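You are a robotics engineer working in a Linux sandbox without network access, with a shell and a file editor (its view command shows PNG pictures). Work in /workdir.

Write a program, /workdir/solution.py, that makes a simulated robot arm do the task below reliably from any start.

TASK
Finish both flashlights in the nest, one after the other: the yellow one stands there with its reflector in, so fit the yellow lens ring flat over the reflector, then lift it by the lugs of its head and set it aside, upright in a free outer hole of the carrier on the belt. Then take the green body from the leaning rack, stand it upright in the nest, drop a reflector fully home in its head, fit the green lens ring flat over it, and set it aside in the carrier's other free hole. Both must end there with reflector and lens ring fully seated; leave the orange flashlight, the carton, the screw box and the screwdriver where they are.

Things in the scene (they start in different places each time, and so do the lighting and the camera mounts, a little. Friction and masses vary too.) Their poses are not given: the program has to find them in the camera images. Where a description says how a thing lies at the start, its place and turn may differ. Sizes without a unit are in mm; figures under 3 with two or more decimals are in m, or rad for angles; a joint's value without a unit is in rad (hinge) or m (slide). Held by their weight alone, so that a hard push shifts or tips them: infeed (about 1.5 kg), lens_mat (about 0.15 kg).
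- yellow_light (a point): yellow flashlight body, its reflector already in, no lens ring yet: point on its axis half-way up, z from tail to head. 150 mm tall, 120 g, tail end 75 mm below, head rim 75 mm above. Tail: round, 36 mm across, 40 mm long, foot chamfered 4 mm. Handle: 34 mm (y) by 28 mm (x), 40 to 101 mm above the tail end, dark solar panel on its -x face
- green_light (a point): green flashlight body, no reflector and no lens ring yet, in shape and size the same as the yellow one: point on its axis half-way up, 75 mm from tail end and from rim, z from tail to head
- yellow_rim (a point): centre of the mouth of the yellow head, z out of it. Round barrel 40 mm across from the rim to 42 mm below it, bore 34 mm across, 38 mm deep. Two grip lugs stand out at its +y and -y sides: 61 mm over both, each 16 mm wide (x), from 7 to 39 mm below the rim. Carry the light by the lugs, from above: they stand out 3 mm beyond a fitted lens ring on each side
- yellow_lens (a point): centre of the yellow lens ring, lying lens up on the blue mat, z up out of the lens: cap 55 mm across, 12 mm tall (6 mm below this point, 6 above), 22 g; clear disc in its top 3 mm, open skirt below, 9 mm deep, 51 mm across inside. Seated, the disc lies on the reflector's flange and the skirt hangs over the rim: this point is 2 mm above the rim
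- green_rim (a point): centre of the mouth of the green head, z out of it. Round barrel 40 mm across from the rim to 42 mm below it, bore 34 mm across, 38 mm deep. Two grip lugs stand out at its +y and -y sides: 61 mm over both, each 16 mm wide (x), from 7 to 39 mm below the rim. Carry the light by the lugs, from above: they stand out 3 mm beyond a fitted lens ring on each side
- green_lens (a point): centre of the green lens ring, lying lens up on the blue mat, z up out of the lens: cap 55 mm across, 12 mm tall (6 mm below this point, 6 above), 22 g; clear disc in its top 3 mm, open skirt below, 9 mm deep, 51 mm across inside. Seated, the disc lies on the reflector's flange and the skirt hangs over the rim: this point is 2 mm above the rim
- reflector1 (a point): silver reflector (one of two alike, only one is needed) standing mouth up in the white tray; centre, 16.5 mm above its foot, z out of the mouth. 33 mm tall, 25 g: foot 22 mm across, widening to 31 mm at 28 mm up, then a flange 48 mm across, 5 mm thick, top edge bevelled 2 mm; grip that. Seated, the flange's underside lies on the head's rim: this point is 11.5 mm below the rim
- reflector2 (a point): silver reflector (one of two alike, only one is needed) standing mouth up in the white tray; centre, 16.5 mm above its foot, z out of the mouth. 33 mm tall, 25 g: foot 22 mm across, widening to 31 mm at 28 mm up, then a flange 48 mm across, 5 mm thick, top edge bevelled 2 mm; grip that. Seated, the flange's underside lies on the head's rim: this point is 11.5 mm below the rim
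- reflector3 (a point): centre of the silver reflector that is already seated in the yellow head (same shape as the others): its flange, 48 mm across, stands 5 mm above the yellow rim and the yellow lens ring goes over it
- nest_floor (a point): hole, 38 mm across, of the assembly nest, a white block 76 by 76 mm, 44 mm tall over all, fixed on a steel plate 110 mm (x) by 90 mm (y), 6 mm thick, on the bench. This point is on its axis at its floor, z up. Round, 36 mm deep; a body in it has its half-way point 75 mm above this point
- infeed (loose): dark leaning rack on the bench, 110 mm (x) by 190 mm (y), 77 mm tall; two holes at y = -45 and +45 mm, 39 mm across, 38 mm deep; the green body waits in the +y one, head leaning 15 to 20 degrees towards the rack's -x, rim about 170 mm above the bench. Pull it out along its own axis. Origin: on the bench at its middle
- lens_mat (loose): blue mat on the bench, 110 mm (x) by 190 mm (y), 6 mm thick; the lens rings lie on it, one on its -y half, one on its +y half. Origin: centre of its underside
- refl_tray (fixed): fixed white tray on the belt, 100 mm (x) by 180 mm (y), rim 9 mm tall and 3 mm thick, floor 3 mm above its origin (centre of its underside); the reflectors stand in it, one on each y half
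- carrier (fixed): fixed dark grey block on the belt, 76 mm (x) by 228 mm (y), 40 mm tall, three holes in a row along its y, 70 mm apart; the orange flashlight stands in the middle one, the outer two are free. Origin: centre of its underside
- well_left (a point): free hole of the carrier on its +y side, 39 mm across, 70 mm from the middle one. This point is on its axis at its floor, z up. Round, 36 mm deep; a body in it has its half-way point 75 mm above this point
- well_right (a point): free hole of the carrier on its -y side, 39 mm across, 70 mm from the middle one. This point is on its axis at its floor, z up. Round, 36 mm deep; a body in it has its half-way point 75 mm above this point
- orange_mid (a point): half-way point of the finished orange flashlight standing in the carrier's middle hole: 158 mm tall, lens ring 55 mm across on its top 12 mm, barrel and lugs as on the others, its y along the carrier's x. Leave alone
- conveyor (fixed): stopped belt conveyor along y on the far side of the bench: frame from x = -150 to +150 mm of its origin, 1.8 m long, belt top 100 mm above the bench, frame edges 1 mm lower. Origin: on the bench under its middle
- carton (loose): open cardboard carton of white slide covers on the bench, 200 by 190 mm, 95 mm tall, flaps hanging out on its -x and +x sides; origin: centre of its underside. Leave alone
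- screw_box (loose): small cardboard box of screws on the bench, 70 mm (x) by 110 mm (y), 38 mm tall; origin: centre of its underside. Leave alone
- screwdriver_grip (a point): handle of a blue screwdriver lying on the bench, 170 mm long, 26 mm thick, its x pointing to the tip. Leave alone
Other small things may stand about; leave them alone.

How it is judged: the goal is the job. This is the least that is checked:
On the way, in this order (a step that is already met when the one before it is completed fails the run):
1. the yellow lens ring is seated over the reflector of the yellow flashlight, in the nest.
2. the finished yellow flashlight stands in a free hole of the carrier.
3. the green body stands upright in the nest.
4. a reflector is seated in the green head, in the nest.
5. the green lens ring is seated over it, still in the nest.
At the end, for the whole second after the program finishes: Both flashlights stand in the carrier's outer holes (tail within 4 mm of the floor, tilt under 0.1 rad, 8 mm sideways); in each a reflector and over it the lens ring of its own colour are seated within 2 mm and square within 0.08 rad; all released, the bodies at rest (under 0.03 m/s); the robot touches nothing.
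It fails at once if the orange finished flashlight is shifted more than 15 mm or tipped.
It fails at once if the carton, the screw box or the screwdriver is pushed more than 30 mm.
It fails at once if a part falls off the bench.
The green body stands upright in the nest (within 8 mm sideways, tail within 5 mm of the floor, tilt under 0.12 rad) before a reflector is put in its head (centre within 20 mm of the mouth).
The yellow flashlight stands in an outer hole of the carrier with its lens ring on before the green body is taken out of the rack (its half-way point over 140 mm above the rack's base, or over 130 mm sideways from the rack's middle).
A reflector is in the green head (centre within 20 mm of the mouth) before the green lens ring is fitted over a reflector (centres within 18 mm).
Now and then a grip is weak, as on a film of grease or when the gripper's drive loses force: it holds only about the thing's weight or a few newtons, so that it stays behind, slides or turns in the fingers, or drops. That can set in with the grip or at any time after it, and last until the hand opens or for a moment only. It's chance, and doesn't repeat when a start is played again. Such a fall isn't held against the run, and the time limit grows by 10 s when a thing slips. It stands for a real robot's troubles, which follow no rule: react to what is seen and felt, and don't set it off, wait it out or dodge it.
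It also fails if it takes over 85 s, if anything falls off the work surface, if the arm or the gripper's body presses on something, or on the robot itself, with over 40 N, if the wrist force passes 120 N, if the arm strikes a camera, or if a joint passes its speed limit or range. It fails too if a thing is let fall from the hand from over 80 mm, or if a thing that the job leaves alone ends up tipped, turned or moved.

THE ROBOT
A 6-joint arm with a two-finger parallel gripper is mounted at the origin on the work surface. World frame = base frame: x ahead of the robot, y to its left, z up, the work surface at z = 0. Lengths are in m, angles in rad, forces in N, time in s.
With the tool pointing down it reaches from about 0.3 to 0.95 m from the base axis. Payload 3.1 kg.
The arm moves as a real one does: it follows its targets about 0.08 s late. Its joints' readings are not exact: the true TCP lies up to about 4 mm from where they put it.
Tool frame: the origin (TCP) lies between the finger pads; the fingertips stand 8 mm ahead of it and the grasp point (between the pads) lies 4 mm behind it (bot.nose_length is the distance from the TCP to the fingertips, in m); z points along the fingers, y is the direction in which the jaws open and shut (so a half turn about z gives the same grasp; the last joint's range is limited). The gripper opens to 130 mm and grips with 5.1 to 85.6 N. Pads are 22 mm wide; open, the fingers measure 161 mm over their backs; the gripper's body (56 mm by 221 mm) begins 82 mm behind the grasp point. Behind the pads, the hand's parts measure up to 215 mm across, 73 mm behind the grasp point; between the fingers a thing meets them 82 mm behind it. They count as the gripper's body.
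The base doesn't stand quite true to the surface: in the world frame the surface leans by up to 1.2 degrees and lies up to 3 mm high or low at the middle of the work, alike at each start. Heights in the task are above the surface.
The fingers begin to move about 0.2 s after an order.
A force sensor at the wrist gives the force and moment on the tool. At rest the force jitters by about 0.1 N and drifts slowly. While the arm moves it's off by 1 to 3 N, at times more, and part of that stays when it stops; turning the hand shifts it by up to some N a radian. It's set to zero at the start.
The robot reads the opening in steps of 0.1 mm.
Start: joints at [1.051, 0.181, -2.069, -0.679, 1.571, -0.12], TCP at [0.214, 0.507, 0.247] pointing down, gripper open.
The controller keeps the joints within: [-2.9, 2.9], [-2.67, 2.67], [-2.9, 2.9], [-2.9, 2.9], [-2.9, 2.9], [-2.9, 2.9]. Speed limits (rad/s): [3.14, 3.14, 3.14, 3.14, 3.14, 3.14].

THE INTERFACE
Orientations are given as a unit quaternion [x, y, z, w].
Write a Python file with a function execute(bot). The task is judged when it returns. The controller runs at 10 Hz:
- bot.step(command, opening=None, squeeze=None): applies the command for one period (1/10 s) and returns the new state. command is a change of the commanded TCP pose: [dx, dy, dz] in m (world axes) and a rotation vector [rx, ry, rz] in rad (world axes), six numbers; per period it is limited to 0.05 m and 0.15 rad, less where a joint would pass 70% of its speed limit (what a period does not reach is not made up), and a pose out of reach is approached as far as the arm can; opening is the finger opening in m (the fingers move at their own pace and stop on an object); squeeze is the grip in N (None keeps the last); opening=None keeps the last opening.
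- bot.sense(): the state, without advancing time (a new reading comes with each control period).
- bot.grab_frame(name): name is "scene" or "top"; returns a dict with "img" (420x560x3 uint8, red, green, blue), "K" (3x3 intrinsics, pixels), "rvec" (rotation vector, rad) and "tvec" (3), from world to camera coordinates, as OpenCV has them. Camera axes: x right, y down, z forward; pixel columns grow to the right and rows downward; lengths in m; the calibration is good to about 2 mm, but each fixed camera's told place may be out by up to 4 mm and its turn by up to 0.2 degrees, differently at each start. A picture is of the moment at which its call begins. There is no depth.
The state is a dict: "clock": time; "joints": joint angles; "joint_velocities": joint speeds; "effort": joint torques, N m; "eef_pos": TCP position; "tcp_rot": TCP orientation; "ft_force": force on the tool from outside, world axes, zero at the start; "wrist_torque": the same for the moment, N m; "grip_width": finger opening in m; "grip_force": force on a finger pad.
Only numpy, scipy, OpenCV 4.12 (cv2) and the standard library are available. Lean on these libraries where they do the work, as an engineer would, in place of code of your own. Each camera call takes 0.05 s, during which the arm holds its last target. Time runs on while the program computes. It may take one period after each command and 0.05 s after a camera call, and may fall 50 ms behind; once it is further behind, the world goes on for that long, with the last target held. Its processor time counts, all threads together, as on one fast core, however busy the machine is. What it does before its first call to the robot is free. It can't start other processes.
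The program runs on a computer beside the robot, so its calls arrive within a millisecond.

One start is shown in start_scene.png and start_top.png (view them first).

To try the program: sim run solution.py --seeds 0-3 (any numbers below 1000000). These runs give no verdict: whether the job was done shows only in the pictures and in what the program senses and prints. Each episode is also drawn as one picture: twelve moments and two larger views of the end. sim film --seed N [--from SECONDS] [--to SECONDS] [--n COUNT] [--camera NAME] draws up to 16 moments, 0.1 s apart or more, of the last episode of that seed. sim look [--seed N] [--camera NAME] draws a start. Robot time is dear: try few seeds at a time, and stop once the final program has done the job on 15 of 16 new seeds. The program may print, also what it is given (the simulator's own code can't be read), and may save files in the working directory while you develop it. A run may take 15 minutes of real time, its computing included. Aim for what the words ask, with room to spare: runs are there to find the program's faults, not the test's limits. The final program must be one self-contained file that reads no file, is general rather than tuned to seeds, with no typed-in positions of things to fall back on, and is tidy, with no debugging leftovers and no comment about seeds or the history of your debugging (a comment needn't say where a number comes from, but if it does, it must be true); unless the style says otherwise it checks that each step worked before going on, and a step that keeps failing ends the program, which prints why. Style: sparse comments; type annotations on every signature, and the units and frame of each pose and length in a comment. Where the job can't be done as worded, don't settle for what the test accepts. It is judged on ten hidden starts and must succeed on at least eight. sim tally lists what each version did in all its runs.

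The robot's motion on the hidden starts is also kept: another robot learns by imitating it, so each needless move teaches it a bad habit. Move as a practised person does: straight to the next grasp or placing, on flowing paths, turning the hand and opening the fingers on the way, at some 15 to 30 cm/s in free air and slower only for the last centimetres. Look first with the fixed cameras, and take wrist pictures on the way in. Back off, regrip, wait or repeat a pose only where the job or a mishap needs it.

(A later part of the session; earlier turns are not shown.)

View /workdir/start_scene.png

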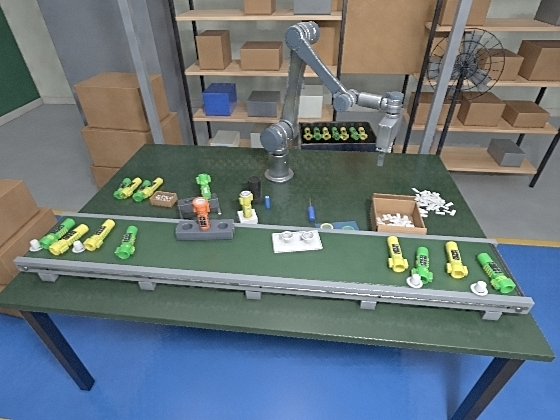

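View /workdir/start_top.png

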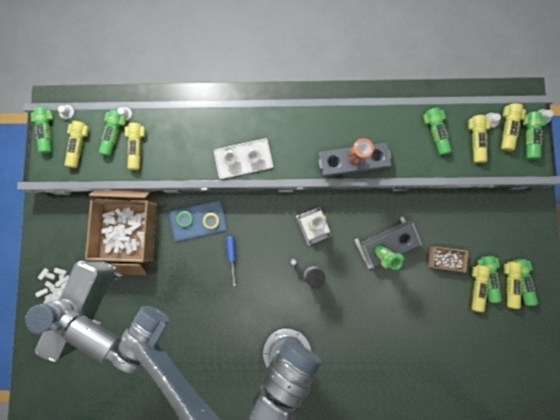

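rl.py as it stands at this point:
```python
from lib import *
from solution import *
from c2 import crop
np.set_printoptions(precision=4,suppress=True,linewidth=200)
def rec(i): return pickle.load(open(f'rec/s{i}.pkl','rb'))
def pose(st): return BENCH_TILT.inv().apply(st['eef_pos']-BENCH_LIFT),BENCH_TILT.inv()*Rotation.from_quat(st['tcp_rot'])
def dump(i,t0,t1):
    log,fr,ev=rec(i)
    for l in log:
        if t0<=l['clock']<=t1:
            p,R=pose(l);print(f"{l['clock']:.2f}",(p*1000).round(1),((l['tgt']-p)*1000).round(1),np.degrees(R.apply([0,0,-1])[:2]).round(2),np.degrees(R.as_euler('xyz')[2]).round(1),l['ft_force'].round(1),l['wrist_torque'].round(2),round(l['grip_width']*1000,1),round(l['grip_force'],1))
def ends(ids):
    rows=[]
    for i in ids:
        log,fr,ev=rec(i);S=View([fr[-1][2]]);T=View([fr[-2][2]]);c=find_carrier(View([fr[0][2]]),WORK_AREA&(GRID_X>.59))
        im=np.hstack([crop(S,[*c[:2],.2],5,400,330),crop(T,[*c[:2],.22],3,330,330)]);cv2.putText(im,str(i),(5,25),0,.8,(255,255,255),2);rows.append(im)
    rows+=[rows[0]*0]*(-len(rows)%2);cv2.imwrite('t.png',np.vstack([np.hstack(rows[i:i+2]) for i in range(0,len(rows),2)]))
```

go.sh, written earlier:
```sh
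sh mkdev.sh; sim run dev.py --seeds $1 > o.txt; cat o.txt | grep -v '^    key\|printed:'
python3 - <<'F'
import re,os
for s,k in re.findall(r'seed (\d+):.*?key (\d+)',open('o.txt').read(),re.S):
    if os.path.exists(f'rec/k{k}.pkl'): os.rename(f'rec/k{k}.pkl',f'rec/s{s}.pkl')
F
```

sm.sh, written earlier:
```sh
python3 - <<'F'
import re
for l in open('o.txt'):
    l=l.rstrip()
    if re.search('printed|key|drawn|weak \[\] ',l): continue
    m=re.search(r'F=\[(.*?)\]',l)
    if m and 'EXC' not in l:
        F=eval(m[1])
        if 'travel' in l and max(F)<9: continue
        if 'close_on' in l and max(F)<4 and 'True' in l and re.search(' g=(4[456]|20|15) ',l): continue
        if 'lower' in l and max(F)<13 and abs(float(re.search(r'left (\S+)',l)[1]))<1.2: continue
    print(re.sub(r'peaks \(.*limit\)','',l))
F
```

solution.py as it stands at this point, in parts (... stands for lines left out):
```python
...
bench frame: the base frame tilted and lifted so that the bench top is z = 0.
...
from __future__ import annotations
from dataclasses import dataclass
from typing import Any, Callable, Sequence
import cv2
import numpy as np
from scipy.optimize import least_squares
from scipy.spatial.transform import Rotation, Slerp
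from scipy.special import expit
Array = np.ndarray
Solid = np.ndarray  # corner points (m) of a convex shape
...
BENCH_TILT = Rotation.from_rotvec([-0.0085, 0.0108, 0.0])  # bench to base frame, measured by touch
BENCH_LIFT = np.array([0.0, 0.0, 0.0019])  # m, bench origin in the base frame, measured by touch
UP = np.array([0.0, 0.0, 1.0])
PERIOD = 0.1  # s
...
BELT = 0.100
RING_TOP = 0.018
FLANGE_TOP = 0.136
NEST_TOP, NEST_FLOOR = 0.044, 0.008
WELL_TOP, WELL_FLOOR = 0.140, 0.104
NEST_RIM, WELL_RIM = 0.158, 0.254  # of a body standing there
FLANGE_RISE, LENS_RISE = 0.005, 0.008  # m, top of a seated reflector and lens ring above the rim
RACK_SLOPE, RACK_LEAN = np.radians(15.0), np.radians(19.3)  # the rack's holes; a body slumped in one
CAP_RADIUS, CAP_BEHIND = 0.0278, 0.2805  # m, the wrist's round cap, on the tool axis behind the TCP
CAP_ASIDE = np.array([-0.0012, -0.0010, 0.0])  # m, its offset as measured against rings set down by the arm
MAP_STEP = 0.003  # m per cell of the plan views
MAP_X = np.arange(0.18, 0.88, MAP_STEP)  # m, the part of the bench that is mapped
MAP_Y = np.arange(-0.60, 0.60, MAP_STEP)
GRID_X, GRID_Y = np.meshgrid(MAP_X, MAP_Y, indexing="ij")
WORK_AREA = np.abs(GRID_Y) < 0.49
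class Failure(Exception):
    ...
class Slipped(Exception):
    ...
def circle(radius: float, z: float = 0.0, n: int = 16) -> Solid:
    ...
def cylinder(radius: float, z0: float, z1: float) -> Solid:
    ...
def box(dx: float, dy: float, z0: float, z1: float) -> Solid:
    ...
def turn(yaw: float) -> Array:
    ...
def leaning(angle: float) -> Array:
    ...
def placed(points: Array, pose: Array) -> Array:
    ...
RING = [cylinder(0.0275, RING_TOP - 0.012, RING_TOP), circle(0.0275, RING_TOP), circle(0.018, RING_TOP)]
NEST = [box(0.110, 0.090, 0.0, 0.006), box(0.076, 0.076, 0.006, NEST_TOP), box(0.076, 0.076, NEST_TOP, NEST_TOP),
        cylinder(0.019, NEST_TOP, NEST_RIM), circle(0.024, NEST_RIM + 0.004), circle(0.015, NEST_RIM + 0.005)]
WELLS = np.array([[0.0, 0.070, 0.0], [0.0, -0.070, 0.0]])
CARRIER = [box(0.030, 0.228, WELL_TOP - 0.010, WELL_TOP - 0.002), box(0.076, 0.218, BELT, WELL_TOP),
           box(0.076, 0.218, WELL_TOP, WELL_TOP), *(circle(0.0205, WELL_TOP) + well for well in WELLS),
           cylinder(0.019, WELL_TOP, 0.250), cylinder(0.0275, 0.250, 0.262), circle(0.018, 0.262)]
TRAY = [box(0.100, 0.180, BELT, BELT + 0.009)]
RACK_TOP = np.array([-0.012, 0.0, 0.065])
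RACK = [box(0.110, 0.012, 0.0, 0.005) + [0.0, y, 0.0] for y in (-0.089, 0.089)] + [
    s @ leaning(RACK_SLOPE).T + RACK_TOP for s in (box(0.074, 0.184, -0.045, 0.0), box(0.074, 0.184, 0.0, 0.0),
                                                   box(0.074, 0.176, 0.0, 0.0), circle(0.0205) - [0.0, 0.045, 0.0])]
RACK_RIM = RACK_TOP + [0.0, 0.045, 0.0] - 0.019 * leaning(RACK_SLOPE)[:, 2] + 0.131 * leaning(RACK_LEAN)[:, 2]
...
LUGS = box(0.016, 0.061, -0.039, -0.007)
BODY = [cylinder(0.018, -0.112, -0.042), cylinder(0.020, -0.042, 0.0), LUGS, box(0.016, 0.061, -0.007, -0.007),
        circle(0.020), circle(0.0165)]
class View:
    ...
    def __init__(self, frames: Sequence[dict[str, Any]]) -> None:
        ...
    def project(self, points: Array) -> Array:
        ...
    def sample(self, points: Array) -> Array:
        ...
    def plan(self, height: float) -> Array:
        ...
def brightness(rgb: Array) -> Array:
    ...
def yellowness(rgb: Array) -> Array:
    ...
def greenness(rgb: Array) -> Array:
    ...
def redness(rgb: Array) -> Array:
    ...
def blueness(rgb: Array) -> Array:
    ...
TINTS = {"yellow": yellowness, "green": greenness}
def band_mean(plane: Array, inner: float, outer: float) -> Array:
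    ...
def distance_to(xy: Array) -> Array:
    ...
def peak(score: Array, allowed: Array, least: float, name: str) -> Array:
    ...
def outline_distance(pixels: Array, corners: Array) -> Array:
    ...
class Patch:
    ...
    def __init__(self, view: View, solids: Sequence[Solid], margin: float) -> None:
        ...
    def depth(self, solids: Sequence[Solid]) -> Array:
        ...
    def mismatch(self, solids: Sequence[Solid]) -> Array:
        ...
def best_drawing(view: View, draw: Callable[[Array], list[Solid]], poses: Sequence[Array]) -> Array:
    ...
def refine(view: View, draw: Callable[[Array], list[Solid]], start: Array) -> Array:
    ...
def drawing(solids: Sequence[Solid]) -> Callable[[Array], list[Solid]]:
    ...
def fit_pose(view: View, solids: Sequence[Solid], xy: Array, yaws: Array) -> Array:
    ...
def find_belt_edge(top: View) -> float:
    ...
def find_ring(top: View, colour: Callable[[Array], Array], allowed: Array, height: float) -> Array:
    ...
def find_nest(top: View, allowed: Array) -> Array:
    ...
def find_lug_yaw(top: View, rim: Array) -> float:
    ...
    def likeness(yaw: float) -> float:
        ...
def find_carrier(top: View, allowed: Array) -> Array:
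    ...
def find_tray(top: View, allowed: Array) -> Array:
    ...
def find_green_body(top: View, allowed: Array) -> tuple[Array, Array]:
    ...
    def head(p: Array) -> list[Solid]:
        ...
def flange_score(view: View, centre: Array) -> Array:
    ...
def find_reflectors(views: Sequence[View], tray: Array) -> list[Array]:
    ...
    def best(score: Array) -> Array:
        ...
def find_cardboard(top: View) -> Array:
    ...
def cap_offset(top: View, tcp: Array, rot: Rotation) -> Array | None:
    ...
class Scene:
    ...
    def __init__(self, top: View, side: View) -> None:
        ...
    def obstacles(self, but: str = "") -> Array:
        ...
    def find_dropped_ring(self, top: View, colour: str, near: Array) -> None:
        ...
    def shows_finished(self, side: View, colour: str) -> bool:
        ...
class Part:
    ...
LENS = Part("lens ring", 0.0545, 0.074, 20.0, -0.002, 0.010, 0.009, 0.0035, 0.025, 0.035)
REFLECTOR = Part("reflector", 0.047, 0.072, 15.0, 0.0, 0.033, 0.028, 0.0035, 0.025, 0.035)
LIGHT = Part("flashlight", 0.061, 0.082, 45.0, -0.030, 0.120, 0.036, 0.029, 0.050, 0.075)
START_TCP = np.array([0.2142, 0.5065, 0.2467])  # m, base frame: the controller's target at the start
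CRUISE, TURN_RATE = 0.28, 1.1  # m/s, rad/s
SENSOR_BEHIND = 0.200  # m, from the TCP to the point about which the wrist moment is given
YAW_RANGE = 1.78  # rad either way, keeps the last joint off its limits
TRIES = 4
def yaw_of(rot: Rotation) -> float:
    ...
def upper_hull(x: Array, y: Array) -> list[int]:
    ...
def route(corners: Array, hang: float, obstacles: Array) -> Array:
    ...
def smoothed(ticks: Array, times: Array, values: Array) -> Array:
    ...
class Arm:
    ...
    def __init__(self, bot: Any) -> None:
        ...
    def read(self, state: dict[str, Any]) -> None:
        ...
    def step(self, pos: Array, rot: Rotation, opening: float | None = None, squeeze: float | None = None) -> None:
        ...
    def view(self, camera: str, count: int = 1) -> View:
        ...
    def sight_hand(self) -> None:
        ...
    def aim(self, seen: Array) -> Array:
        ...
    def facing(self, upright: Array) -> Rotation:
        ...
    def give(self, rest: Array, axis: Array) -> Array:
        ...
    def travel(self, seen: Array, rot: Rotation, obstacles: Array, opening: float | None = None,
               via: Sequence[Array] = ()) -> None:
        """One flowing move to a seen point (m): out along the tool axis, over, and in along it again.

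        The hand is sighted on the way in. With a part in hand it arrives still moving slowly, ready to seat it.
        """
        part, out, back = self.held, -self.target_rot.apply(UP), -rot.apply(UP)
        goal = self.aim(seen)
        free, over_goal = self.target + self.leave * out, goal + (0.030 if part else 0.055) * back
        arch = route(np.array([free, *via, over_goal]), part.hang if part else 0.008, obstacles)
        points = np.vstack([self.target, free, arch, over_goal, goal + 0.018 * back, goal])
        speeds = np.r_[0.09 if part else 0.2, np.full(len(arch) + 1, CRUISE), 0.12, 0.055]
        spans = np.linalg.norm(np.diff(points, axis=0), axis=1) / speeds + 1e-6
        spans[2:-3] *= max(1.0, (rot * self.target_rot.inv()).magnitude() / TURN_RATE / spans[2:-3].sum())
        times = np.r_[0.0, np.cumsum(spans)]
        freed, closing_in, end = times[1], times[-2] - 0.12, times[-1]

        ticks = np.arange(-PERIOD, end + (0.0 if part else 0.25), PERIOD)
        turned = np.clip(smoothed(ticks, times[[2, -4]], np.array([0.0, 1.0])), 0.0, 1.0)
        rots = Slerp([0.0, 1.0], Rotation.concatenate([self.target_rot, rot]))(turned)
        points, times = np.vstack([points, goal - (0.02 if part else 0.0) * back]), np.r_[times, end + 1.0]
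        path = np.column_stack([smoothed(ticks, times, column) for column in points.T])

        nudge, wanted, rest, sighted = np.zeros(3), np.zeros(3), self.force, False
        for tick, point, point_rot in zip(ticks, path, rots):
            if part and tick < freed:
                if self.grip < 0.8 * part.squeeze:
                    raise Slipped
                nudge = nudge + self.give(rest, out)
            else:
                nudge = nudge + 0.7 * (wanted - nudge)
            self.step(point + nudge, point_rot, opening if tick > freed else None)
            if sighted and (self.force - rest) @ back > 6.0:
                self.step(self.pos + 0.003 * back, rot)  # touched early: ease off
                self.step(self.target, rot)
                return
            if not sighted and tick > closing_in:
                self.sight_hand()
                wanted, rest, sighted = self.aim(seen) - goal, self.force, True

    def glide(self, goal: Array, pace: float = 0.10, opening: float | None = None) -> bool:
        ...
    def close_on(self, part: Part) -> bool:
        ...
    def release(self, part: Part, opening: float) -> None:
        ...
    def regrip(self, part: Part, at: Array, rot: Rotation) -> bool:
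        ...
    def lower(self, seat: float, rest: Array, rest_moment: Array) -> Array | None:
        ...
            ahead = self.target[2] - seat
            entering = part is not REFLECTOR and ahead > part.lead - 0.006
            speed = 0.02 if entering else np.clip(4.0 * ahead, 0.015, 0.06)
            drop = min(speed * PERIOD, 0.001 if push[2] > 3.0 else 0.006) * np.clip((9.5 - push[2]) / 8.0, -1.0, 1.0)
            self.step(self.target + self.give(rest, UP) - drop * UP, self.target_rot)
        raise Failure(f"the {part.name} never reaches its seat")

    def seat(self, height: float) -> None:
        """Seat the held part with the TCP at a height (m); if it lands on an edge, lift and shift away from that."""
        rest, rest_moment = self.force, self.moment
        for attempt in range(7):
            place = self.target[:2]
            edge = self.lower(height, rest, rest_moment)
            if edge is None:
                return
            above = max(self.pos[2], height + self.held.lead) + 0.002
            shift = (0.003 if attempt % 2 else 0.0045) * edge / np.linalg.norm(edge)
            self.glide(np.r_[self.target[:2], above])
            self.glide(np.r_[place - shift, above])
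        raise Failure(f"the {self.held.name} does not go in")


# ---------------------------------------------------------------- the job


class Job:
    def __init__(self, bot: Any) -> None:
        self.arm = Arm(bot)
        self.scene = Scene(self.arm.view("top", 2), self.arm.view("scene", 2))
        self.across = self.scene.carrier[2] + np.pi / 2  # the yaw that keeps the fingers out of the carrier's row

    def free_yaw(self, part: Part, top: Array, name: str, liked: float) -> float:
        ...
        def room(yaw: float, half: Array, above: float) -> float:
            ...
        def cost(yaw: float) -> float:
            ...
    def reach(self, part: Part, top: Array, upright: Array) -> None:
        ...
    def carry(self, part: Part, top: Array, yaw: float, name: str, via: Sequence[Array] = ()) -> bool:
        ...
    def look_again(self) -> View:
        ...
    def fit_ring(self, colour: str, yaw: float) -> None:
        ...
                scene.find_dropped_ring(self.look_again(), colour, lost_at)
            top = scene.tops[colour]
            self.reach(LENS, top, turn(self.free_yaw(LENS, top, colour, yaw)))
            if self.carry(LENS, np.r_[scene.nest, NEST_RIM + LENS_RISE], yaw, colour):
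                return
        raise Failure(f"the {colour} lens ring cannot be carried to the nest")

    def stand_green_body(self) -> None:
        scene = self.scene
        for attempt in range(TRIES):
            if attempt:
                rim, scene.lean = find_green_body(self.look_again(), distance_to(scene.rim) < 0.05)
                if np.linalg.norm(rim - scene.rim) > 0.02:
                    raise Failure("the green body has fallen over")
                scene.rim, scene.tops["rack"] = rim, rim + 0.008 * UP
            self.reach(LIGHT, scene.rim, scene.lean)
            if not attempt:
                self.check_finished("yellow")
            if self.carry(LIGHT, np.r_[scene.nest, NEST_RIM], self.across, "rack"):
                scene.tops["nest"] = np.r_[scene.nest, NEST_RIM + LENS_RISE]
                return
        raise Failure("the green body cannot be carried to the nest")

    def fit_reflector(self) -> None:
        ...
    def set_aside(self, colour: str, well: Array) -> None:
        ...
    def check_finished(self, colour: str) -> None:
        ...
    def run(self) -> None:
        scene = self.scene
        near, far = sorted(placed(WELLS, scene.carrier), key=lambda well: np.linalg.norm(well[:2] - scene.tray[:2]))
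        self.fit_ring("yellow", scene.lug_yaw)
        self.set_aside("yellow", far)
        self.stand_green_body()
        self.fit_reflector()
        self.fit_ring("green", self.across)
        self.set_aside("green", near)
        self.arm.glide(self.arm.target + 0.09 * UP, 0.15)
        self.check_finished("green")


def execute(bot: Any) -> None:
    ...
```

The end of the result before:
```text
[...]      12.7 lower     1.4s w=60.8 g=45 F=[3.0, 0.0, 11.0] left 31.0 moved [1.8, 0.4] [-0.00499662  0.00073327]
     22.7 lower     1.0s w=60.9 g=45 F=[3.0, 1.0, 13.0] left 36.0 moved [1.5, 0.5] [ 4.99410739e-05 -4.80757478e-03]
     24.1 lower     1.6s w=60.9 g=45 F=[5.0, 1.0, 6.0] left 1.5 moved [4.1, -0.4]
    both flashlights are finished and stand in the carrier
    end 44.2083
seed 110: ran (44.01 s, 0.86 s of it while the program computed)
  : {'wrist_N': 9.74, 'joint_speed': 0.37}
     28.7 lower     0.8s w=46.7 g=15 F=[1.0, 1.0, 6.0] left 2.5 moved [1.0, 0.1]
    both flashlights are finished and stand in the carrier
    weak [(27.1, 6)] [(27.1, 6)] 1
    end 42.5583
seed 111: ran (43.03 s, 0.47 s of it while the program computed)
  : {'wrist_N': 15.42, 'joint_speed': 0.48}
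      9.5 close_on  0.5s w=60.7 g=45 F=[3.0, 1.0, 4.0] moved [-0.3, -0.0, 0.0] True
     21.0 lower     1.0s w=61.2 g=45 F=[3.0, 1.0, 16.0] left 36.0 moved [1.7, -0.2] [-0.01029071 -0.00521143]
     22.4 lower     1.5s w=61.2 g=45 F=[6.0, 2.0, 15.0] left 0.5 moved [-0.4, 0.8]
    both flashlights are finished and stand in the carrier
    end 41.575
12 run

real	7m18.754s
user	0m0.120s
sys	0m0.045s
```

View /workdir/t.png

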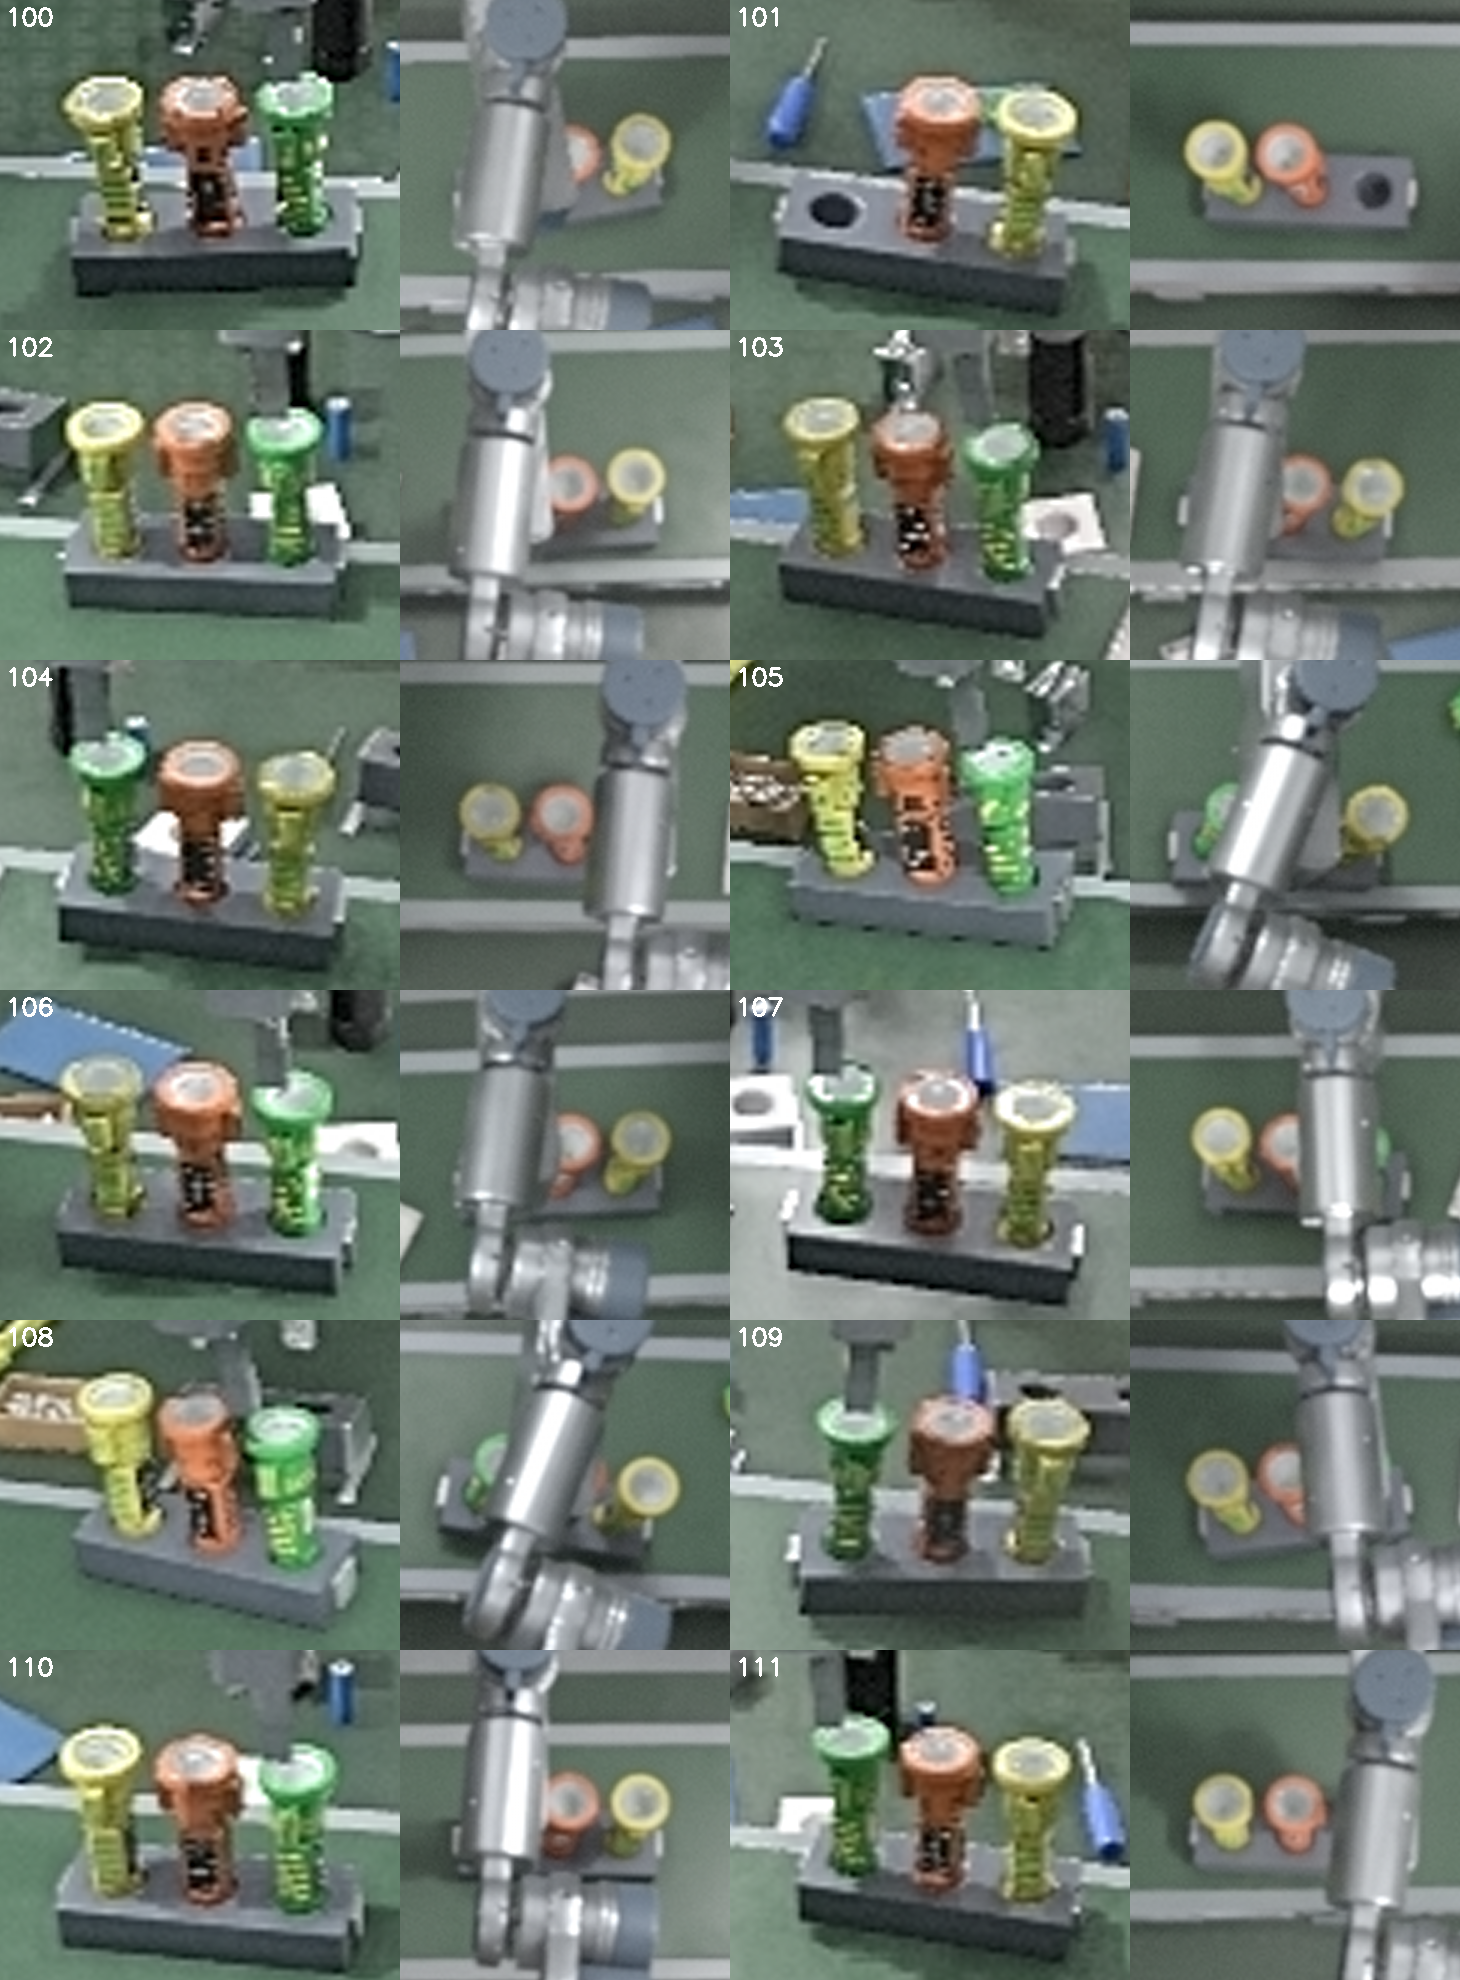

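```bash
cd /workdir; python3 - <<'E'
from rl import *
log,fr,ev=rec(101);s=Scene(View([f[2] for f in fr[:2]]),View([f[2] for f in fr[2:4]]))
k=[j for j in range(4,len(fr)) if fr[j][0]=='scene'][0];S=View([fr[k][2]]);S.k[:2,2]+=s.side_shift;E=View([fr[-1][2]]);E.k[:2,2]+=s.side_shift
p,R=pose(fr[-1][1]);print(p,s.nest,s.rim);T=View([fr[0][2]]);B=[b@s.lean.T+s.rim for b in BODY[:3]]
cv2.imwrite('t.png',np.hstack([crop(S,s.rim-[0,0,.03],10,480,700,B),crop(E,np.r_[s.nest,.12],10,480,700,[circle(.019,.044)+[*s.nest,0]]),crop(T,s.rim-[0,0,.05],8,600,700,B),crop(View([fr[-2][2]]),s.rim-[0,0,.05],8,500,700)]))
dump(101,17,22.2)
E
```

View /workdir/t.png

```text
[ 0.4741 -0.1381  0.1661] [ 0.476  -0.1133] [ 0.4335 -0.3365  0.1703]
17.00 [ 428.2 -340.4  179.2] [ 3.1  2.5 -9.8] [-18.93   0.13] 2.8 [ 2.3 -0.4  0.3] [-0.01  0.52  0.03] 82.0 0.0
17.10 [ 431.3 -340.8  168.5] [ 3.1  2.9 -8.1] [-18.96   0.1 ] 2.8 [2.5 0.2 1.2] [0.01 0.48 0.04] 82.0 0.0
17.20 [ 434.3 -340.8  160.2] [ 2.6  2.9 -6.7] [-19.     0.09] 2.8 [ 2.9 -0.1  1. ] [0.01 0.47 0.03] 82.0 0.0
17.30 [ 436.7 -340.   153.2] [ 2.   2.2 -5. ] [-18.99   0.03] 2.8 [ 2.7 -0.1  0.9] [0.01 0.46 0.03] 82.0 0.0
17.40 [ 438.6 -339.2  147.8] [ 1.4  1.3 -3.3] [-18.97  -0.04] 2.8 [ 3.2 -0.2  0.5] [0.01 0.47 0.04] 82.0 0.0
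17.50 [ 439.8 -338.5  144.3] [ 0.9  0.7 -1.7] [-18.95  -0.1 ] 2.9 [3.  0.2 0.4] [0.02 0.48 0.04] 82.0 0.0
17.60 [ 440.5 -338.1  142.5] [ 0.4  0.2 -0.5] [-18.94  -0.13] 2.9 [ 2.8 -0.   0.6] [0.02 0.47 0.05] 82.0 0.0
17.75 [ 440.8 -337.8  142. ] [ 0.1 -0.  -0. ] [-18.95  -0.13] 3.0 [ 2.7 -0.3  1. ] [0.01 0.46 0.04] 82.0 0.0
17.85 [ 440.8 -337.8  142. ] [ 0.1 -0.1  0. ] [-18.94  -0.14] 3.0 [ 2.9 -0.2  0.8] [0.03 0.47 0.03] 82.0 0.0
17.95 [ 440.8 -337.7  141.9] [ 0.1 -0.1  0.1] [-18.94  -0.14] 3.0 [ 2.7 -0.3  0.7] [0.03 0.46 0.03] 63.4 0.0
18.05 [ 440.8 -337.7  141.9] [ 0.1 -0.1  0.1] [-18.94  -0.14] 3.0 [ 2.8 -0.6  1.2] [-0.06  0.42  0.01] 60.8 45.0
18.15 [ 440.8 -337.7  141.9] [ 0.1 -0.1  0.1] [-18.94  -0.14] 3.0 [ 2.7 -0.6  1.3] [-0.05  0.42  0.02] 60.8 45.0
18.25 [ 440.8 -337.7  141.9] [-0.2 -0.1  0.9] [-18.94  -0.14] 3.0 [ 2.8 -0.5  1.3] [-0.04  0.41  0.01] 60.8 45.0
18.35 [ 440.5 -337.3  142.6] [-0.9 -0.5  3. ] [-18.9   -0.19] 2.9 [ 3.5 -0.3 -0.8] [0.01 0.4  0.02] 60.8 45.0
18.45 [ 439.1 -337.   146.3] [-1.5 -0.9  5. ] [-18.86  -0.21] 3.0 [ 4.5 -0.8 -0.9] [-0.18  0.22 -0.04] 60.8 44.9
18.55 [ 436.6 -336.7  152.9] [-1.7 -1.1  6.2] [-18.86  -0.22] 3.0 [ 5.1 -2.4 -1. ] [-0.39 -0.   -0.12] 60.8 44.9
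18.65 [ 433.4 -336.6  160.9] [-1.3 -1.4  6.7] [-18.85  -0.23] 3.0 [ 4.  -1.5 -0.7] [-0.34  0.08 -0.08] 60.8 44.9
18.75 [ 430.4 -336.7  169.6] [-1.2 -1.4  7. ] [-18.85  -0.23] 2.9 [ 4.4 -1.7 -0.1] [-0.3   0.12 -0.08] 60.8 44.9
18.85 [ 427.1 -336.3  178.9] [-0.3 -1.7  9.6] [-18.74  -0.32] 2.9 [ 1.7 -0.6 -1.4] [0.01 0.63 0.03] 60.8 45.0
18.95 [ 424.9 -335.4  191.6] [ 0.6 -0.7 12.7] [-18.65  -0.41] 3.2 [ 3.3 -1.  -1.3] [0.02 0.61 0.02] 60.8 45.0
19.05 [ 424.1 -332.7  207.8] [ 2.   2.6 13.6] [-18.51  -0.6 ] 4.3 [ 3.  -0.3 -0.7] [-0.02  0.59  0.02] 60.8 45.0
19.15 [ 425.3 -325.3  224.2] [ 3.2  6.9 11.2] [-18.04  -0.96] 7.2 [ 2.  -1.6  0.5] [-0.06  0.53 -0.01] 60.8 45.0
19.25 [ 428.  -312.6  237. ] [3.9 9.8 8.5] [-17.15  -1.61] 11.9 [ 2.4 -0.2  0.1] [-0.08  0.48  0.01] 60.8 45.0
19.35 [ 431.3 -296.5  246.6] [ 4.3 10.7  7.5] [-15.94  -2.35] 17.8 [ 2.4 -0.1 -1.9] [-0.07  0.48  0.01] 60.8 45.0
19.45 [ 435.  -279.3  254.7] [ 4.3 10.9  7. ] [-14.59  -3.  ] 24.1 [ 1.9 -0.2 -0.1] [-0.06  0.43  0.01] 60.8 45.0
19.55 [ 438.8 -261.9  261.6] [ 4.3 11.3  5.3] [-13.18  -3.46] 30.4 [1.6 0.4 0.1] [-0.11  0.39  0.01] 60.8 45.0
19.65 [ 442.7 -243.9  265.9] [ 4.4 11.7  3.5] [-11.72  -3.77] 36.6 [ 1.3  1.2 -1.1] [-0.1   0.34 -0.01] 60.8 45.0
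19.75 [ 446.6 -225.4  267.6] [ 4.5 11.9  1.8] [-10.21  -3.93] 42.8 [ 1.   0.1 -0.6] [-0.11  0.28 -0.01] 60.8 45.0
19.85 [ 450.6 -207.1  266.6] [ 4.4 11.5 -0.3] [-8.7  -3.92] 49.0 [ 1.1  0.1 -1. ] [-0.08  0.24 -0.  ] 60.8 45.0
19.95 [ 454.6 -189.9  263.4] [ 3.8 10.6 -4.4] [-7.32 -3.66] 55.1 [ 0.4  0.2 -0.3] [-0.08  0.16  0.01] 60.8 45.0
20.05 [ 459.1 -174.1  256.6] [ 2.5  9.4 -8.9] [-5.94 -3.27] 61.3 [ 0.7  1.1 -0.5] [-0.07  0.11  0.01] 60.8 45.0
20.15 [ 462.2 -159.1  244.5] [  2.4   8.  -10.2] [-4.43 -2.81] 67.4 [ 0.6  0.4 -0.3] [-0.05  0.1  -0.  ] 60.8 45.0
20.25 [ 465.  -145.6  231. ] [  2.4   7.8 -10.3] [-3.03 -2.18] 73.4 [-0.6  0.3 -1.3] [-0.02  0.06  0.02] 60.8 45.0
20.35 [ 467.7 -133.1  217.3] [  2.2   6.7 -10.1] [-1.79 -1.45] 79.1 [-0.2  0.3 -1.1] [0.01 0.02 0.03] 60.8 45.0
20.45 [ 470.3 -121.6  204.4] [ 1.2  3.  -9.1] [-0.95 -1.06] 83.7 [-0.6  0.6 -2.4] [ 0.04 -0.01  0.04] 60.8 45.0
20.60 [ 471.9 -116.9  193. ] [ 0.6  2.1 -7.5] [-0.35 -0.12] 86.7 [-0.8 -0.4  0.3] [-0.08 -0.04  0.03] 60.8 45.0
20.70 [ 472.3 -114.2  183.7] [ 0.5  0.3 -5.4] [-0.1  -0.13] 87.6 [-1.2 -0.1 -1.7] [0.05 0.01 0.04] 60.8 45.0
20.80 [ 472.7 -113.   176.6] [ 0.1 -0.8 -3.8] [-0.05 -0.18] 87.9 [-1.1  0.3 -1.7] [ 0.05 -0.02  0.03] 60.8 45.0
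20.90 [ 472.4 -113.8  171.9] [ 0.4 -0.1 -1.1] [ 0.02 -0.13] 87.8 [-1.2 -0.1 -1.7] [ 0.05 -0.    0.02] 60.8 45.0
21.00 [ 472.2 -115.5  170.1] [ 0.6  1.7 -1.3] [0.06 0.19] 87.8 [-1.2 -0.3 -1.3] [ 0.01 -0.    0.04] 60.8 45.0
21.10 [ 472.3 -115.1  168.1] [ 0.5  1.3 -1.3] [0.04 0.15] 87.8 [-1.2 -0.5 -1.5] [ 0.03 -0.02  0.04] 60.8 45.0
21.20 [ 472.5 -114.6  166. ] [ 0.3  0.7 -1.2] [0.02 0.1 ] 87.8 [-1.1 -0.1 -1.2] [ 0.04 -0.01  0.04] 60.8 45.0
21.30 [ 472.6 -114.2  164. ] [ 0.3  0.4 -1.2] [0.02 0.07] 87.9 [-1.  -0.7 -1. ] [ 0.05 -0.02  0.04] 60.8 45.0
21.40 [ 474.  -114.7  163.7] [-1.2  0.8 -2.9] [-0.26  0.2 ] 87.6 [-3.3  0.9 12.1] [ 0.25  0.87 -0.02] 60.8 45.0
21.50 [ 474.8 -114.8  163.6] [-2.2  0.9 -2.3] [-0.42  0.26] 87.6 [-2.9  0.4 12.4] [0.17 0.56 0.01] 60.8 45.0
21.60 [ 474.8 -114.6  163.6] [-2.4  0.8 -1.7] [-0.42  0.26] 87.6 [-2.8  0.4 12.2] [0.1  0.54 0.01] 60.8 45.0
21.70 [ 474.8 -114.5  163.7] [-2.4  0.7 -1.2] [-0.42  0.26] 87.6 [-1.8 -0.   9.2] [0.02 0.23 0.04] 60.8 45.0
21.80 [ 474.6 -114.4  163.7] [-2.3  0.6 -1. ] [-0.4   0.23] 87.8 [-0.  -0.3  7. ] [-0.11 -0.35  0.06] 60.8 44.9
21.90 [ 474.6 -114.4  163.7] [-2.2  0.5 -1.1] [-0.39  0.22] 88.0 [-0.1 -0.5  7.3] [-0.11 -0.37  0.06] 60.8 44.9
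22.00 [ 474.  -114.2  163.7] [-1.7  0.4  0.6] [-0.32  0.16] 88.0 [ 0.4 -0.6  5.1] [-0.17 -0.5   0.08] 60.8 44.9
22.10 [ 472.2 -113.9  163.8] [0.1 0.  2.2] [-0.03  0.09] 88.0 [ 0.2 -0.6  2.9] [-0.13 -0.24  0.03] 60.8 45.0
22.20 [ 471.  -113.4  164. ] [ 0.9 -2.6  2. ] [ 0.17 -0.03] 88.0 [-0.8 -0.2 -0.3] [ 0.02 -0.07  0.04] 60.8 45.0
```

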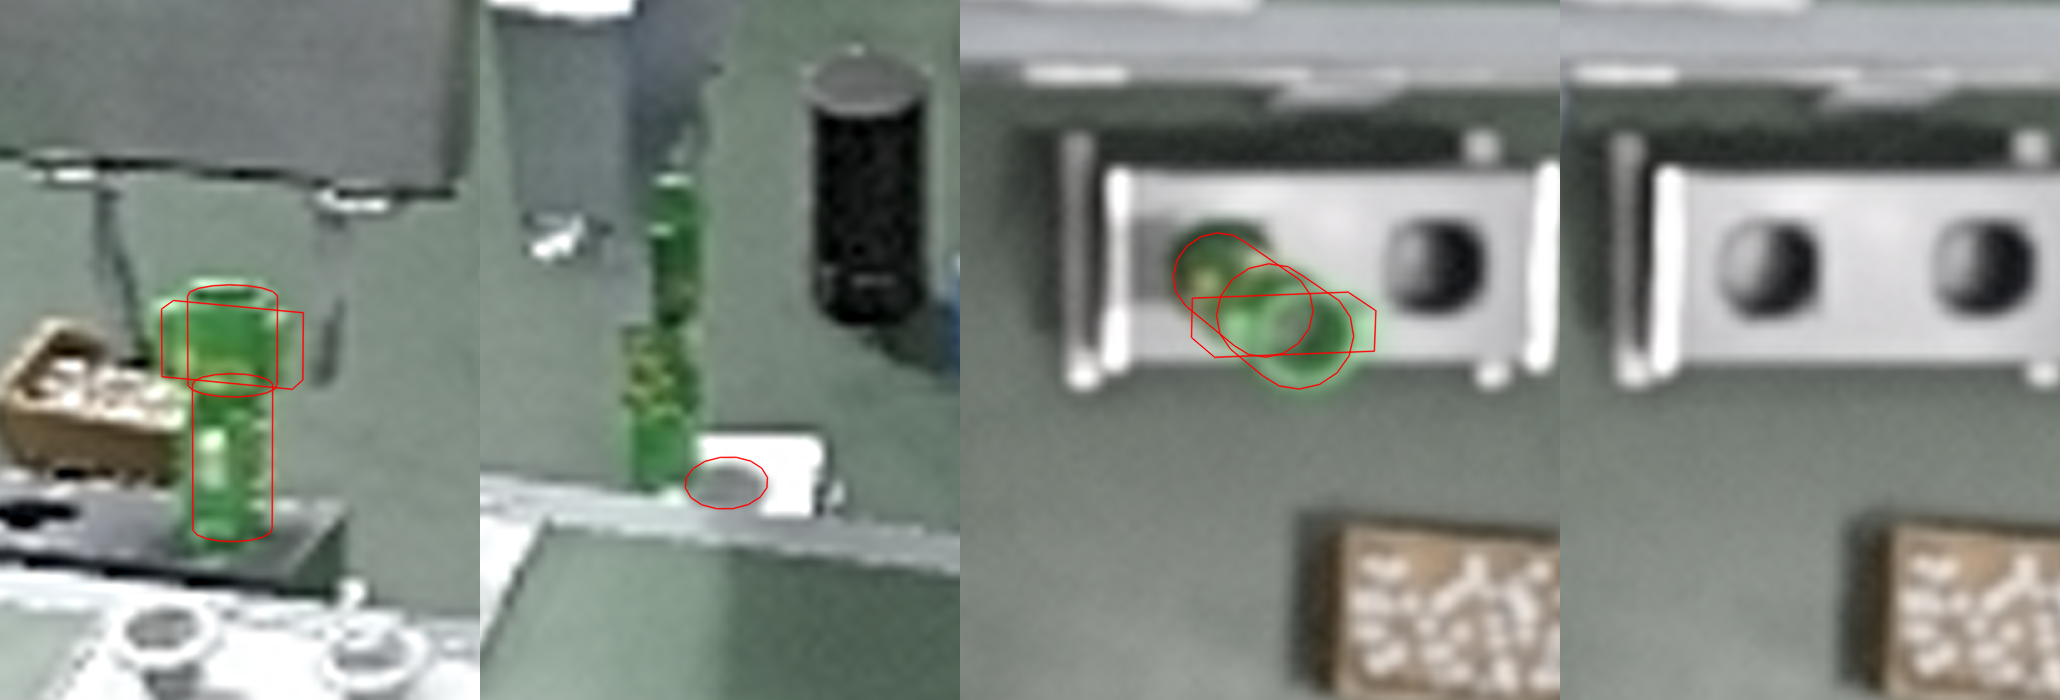

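```bash
cd /workdir; python3 - <<'E'
s=open('solution.py').read()
a=s.index("    def seat(");b=s.index("\n\n# ---------------------------------------------------------------- the job")
s=s[:a]+'''    def seat(self, height: float) -> None:
        """Seat the held part with the TCP at a height (m); if it lands on an edge, try the next likeliest place."""
        part, rest, rest_moment, centre = self.held, self.force, self.moment, self.target[:2]
        offsets = np.dstack(np.mgrid[-16:17, -16:17]) * 0.001  # m, where the opening may be
        belief, tried = (1 + np.sum(offsets ** 2, axis=2) / 0.006 ** 2) ** -2.5, np.zeros(2)
        for _ in range(14):
            edge = self.lower(height, rest, rest_moment)
            if edge is None:
                return
            away = offsets - tried
            distance = np.linalg.norm(away, axis=2) + 1e-6
            belief *= expit((distance - 0.0038) / 0.0005) * (1 - 0.7 * (away @ edge) / distance / np.linalg.norm(edge))
            tried = offsets.reshape(-1, 2)[np.argmax(cv2.GaussianBlur(belief, (0, 0), 2.0))]
            above = max(self.pos[2], height + part.lead) + 0.002
            self.glide(np.r_[self.target[:2], above])
            self.glide(np.r_[centre + tried, above])
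        raise Failure(f"the {part.name} does not go in")
'''+s[b:]
s=s.replace('''        goal = self.aim(seen)
        free,''','''        if part:
            out = (out + 0.15 * UP) / np.linalg.norm(out + 0.15 * UP)  # a slumped body leans more than its hole
        goal = self.aim(seen)
        free,''')
s=s.replace('''    def stand_green_body(self) -> None:
        scene''','''    def stand_green_body(self) -> float:
        """Move it from the rack to the nest without turning it, so that sighting errors cancel; returns its yaw."""
        scene''')
s=s.replace('''            if self.carry(LIGHT, np.r_[scene.nest, NEST_RIM], self.across, "rack"):
                scene.tops["nest"] = np.r_[scene.nest, NEST_RIM + LENS_RISE]
                return
''','''            yaw = yaw_of(self.arm.target_rot)
            if self.carry(LIGHT, np.r_[scene.nest, NEST_RIM], yaw, "rack"):
                scene.tops["nest"] = np.r_[scene.nest, NEST_RIM + LENS_RISE]
                return yaw
''')
s=s.replace("        self.stand_green_body()\n","        green_yaw = self.stand_green_body()\n").replace('self.fit_ring("green", self.across)','self.fit_ring("green", green_yaw)')
open('solution.py','w').write(s)
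E
export OMP_NUM_THREADS=1 OPENBLAS_NUM_THREADS=1; python3 fake.py | cut -c1-150 | awk '{print}' | tail -30
sed -i "s/if 'lower' in l and max(F)<13/if 'lower' in l and not 17<float(l.split()[0])<24 and max(F)<13/" sm.sh
for s in 101-102 107-109 111; do sh go.sh $s >/dev/null; sh sm.sh; done
```

```text
0 399 (0.02, 'ground', 299) (0.016, 'green', 20) v 0.028 0.11 q6 1.79 turn 7.7
1 388 (0.007, 'ground', 26, [0.431, 0.363, 0.016], 1.25, [0.552, 0.354, 0.1]) (0.023, 'yellow light', 122) v 0.028 0.11 q6 1.81 turn 7.3
2 396 (0.018, 'ground', 297) (0.02, 'rack', 150) v 0.028 0.11 q6 1.8 turn 7.5
3 405 (0.013, 'ground', 25) (0.014, 'green', 26) v 0.028 0.11 q6 1.89 turn 8.6
4 388 (0.015, 'ground', 285) (0.022, 'yellow light', 129) v 0.028 0.11 q6 2.18 turn 9.1
5 422 (0.029, 'rack', 183) (0.023, 'yellow light', 148) v 0.028 0.11 q6 2.16 turn 8.7
6 414 (0.029, 'rack', 165) (0.014, 'green', 42) v 0.028 0.11 q6 1.93 turn 8.1
7 396 (0.022, 'ground', 296) (0.022, 'nest', 214) v 0.028 0.11 q6 1.72 turn 9.1
8 408 (0.029, 'rack', 172) (0.027, 'nest', 231) v 0.028 0.11 q6 1.98 turn 9.0
9 402 (0.029, 'rack', 165) (0.021, 'green', 38) v 0.028 0.11 q6 1.67 turn 8.4
10 382 (0.016, 'nest', 35) (0.017, 'green', 21) v 0.028 0.11 q6 1.87 turn 9.0
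11 409 (0.029, 'rack', 169) (0.022, 'yellow light', 148) v 0.028 0.11 q6 2.6 turn 8.9
12 406 (0.029, 'rack', 163) (0.016, 'green', 38) v 0.028 0.11 q6 1.69 turn 8.8
13 400 (0.029, 'rack', 157) (0.013, 'green', 20) v 0.028 0.11 q6 1.59 turn 8.5
14 432 (0.02, 'ground', 48) (0.02, 'green', 39) v 0.028 0.11 q6 2.03 turn 7.7
15 396 (0.001, 'ground', 290, [0.46, 0.402, 0.016], 1.55, [0.558, 0.378, 0.1]) (0.028, 'green', 24) v 0.028 0.11 q6 1.81 turn 9.1
16 391 (0.029, 'rack', 152) (0.022, 'yellow light', 127) v 0.028 0.11 q6 1.69 turn 10.4
17 413 (0.03, 'rack', 168) (0.015, 'green', 18) v 0.028 0.11 q6 1.87 turn 8.6
18 411 (0.029, 'rack', 164) (0.016, 'green', 38) v 0.028 0.11 q6 1.69 turn 9.0
19 413 (0.029, 'rack', 174) (0.015, 'green', 39) v 0.028 0.11 q6 1.65 turn 8.1
20 399 (0.029, 'rack', 158) (0.014, 'green', 39) v 0.028 0.11 q6 2.08 turn 7.8
21 418 (0.029, 'rack', 178) (0.023, 'yellow light', 147) v 0.028 0.11 q6 2.23 turn 10.1
22 415 (0.029, 'rack', 176) (0.023, 'yellow light', 147) v 0.028 0.11 q6 2.05 turn 8.4
23 405 (0.018, 'ground', 24) (0.024, 'yellow light', 129) v 0.028 0.11 q6 1.92 turn 8.9
24 389 (0.009, 'ground', 294, [0.475, 0.303, 0.016], -0.45, [0.558, 0.39, 0.1]) (0.009, 'green', 26) v 0.028 0.11 q6 2.0 turn 7.7
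25 408 (0.019, 'ground', 35) (0.009, 'green', 29) v 0.028 0.11 q6 1.93 turn 9.1
26 390 (0.02, 'ground', 29) (0.023, 'green', 21) v 0.028 0.11 q6 1.77 turn 7.5
27 391 (0.011, 'ground', 22, [0.441, 0.396, 0.016], 1.55, [0.564, 0.42, 0.1]) (0.023, 'yellow light', 128) v 0.028 0.11 q6 1.6 turn 9.8
28 424 (0.029, 'rack', 173) (0.016, 'green', 42) v 0.028 0.11 q6 1.58 turn 9.2
29 417 (0.029, 'rack', 172) (0.024, 'green', 44) v 0.028 0.11 q6 2.11 turn 9.2
seed 101: ran (46.4 s, 0.25 s of it while the program computed)
  : {'wrist_N': 11.12, 'joint_speed': 0.42}
      2.9 close_on  0.6s w=54.8 g=1 F=[0.0, 0.0, 1.0] moved [0.0, 0.0, 0.0] True
      3.5 travel    0.0s w=54.8 g=1 F=[0.0, 0.0, 0.0] to [366.0, 224.4, 15.8] off [2.5, 0.2] n1 err [-0.1, 0.2, -0.2] EXC
    the lens ring slipped
      3.5 regrip    1.3s w=54.1 g=20 F=[0.0, 0.0, 0.0]  True
     22.3 lower     1.7s w=60.8 g=45 F=[3.0, 4.0, 11.0] left 0.3 moved [1.6, 3.0]
     33.6 close_on  0.6s w=54.1 g=19 F=[0.0, 0.0, 1.0] moved [0.0, 0.0, 0.0] True
     36.9 lower     1.3s w=54.1 g=19 F=[1.0, 1.0, 2.0] left -5.0 moved [0.0, 0.3]
    both flashlights are finished and stand in the carrier
    weak [(3.4, 5)] [(34.0, 10)] 2
    end 44.95
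seed 102: ran (41.18 s, 0.53 s of it while the program computed)
  : {'wrist_N': 18.71, 'joint_speed': 0.54}
      6.1 lower     0.9s w=54.8 g=20 F=[1.0, 1.0, 9.0] left 3.0 moved [1.2, 1.0]
     18.9 lower     1.5s w=60.7 g=45 F=[3.0, 5.0, 15.0] left 1.2 moved [1.9, 0.9]
    both flashlights are finished and stand in the carrier
    end 39.725
2 run
seed 107: ran (17.66 s, 0.26 s of it while the program computed)
  : {'wrist_N': 8.39, 'joint_speed': 0.24}
    stopped: the yellow flashlight is not seen in the carrier with its lens ring on
    end 16.2083
seed 108: ran (41.73 s, 0.47 s of it while the program computed)
  : {'wrist_N': 10.25, 'joint_speed': 0.51}
     19.4 lower     1.5s w=60.9 g=45 F=[1.0, 5.0, 8.0] left 0.8 moved [0.6, -2.2]
    both flashlights are finished and stand in the carrier
    end 40.275
seed 109: ran (47.08 s, 0.33 s of it while the program computed)
  : {'wrist_N': 12.82, 'joint_speed': 0.51}
     18.5 travel    0.6s w=60.8 g=25 F=[2.0, 3.0, 2.0] to [306.0, 374.3, 169.7] off [1.3, -2.7] n3 err [0.6, -0.9, -7.5] EXC
    the flashlight slipped
     19.1 regrip    2.3s w=61.0 g=45 F=[7.0, 3.0, 13.0]  True
     24.5 lower     1.3s w=61.0 g=45 F=[1.0, 5.0, 5.0] left 1.9 moved [0.4, 1.3]
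    both flashlights are finished and stand in the carrier
    end 45.625
3 run
seed 111: ran (44.03 s, 0.38 s of it while the program computed)
  : {'wrist_N': 13.08, 'joint_speed': 0.47}
     21.0 lower     0.9s w=61.2 g=45 F=[1.0, 1.0, 11.0] left 36.0 moved [1.6, 0.8] [-0.01073487 -0.00213008]
     22.3 lower     1.4s w=61.2 g=45 F=[3.0, 6.0, 9.0] left 0.6 moved [-0.1, 2.5]
    both flashlights are finished and stand in the carrier
    end 42.575
1 run
<stdin>:4: SyntaxWarning: invalid escape sequence '\['
<stdin>:4: SyntaxWarning: invalid escape sequence '\['
<stdin>:4: SyntaxWarning: invalid escape sequence '\['
```

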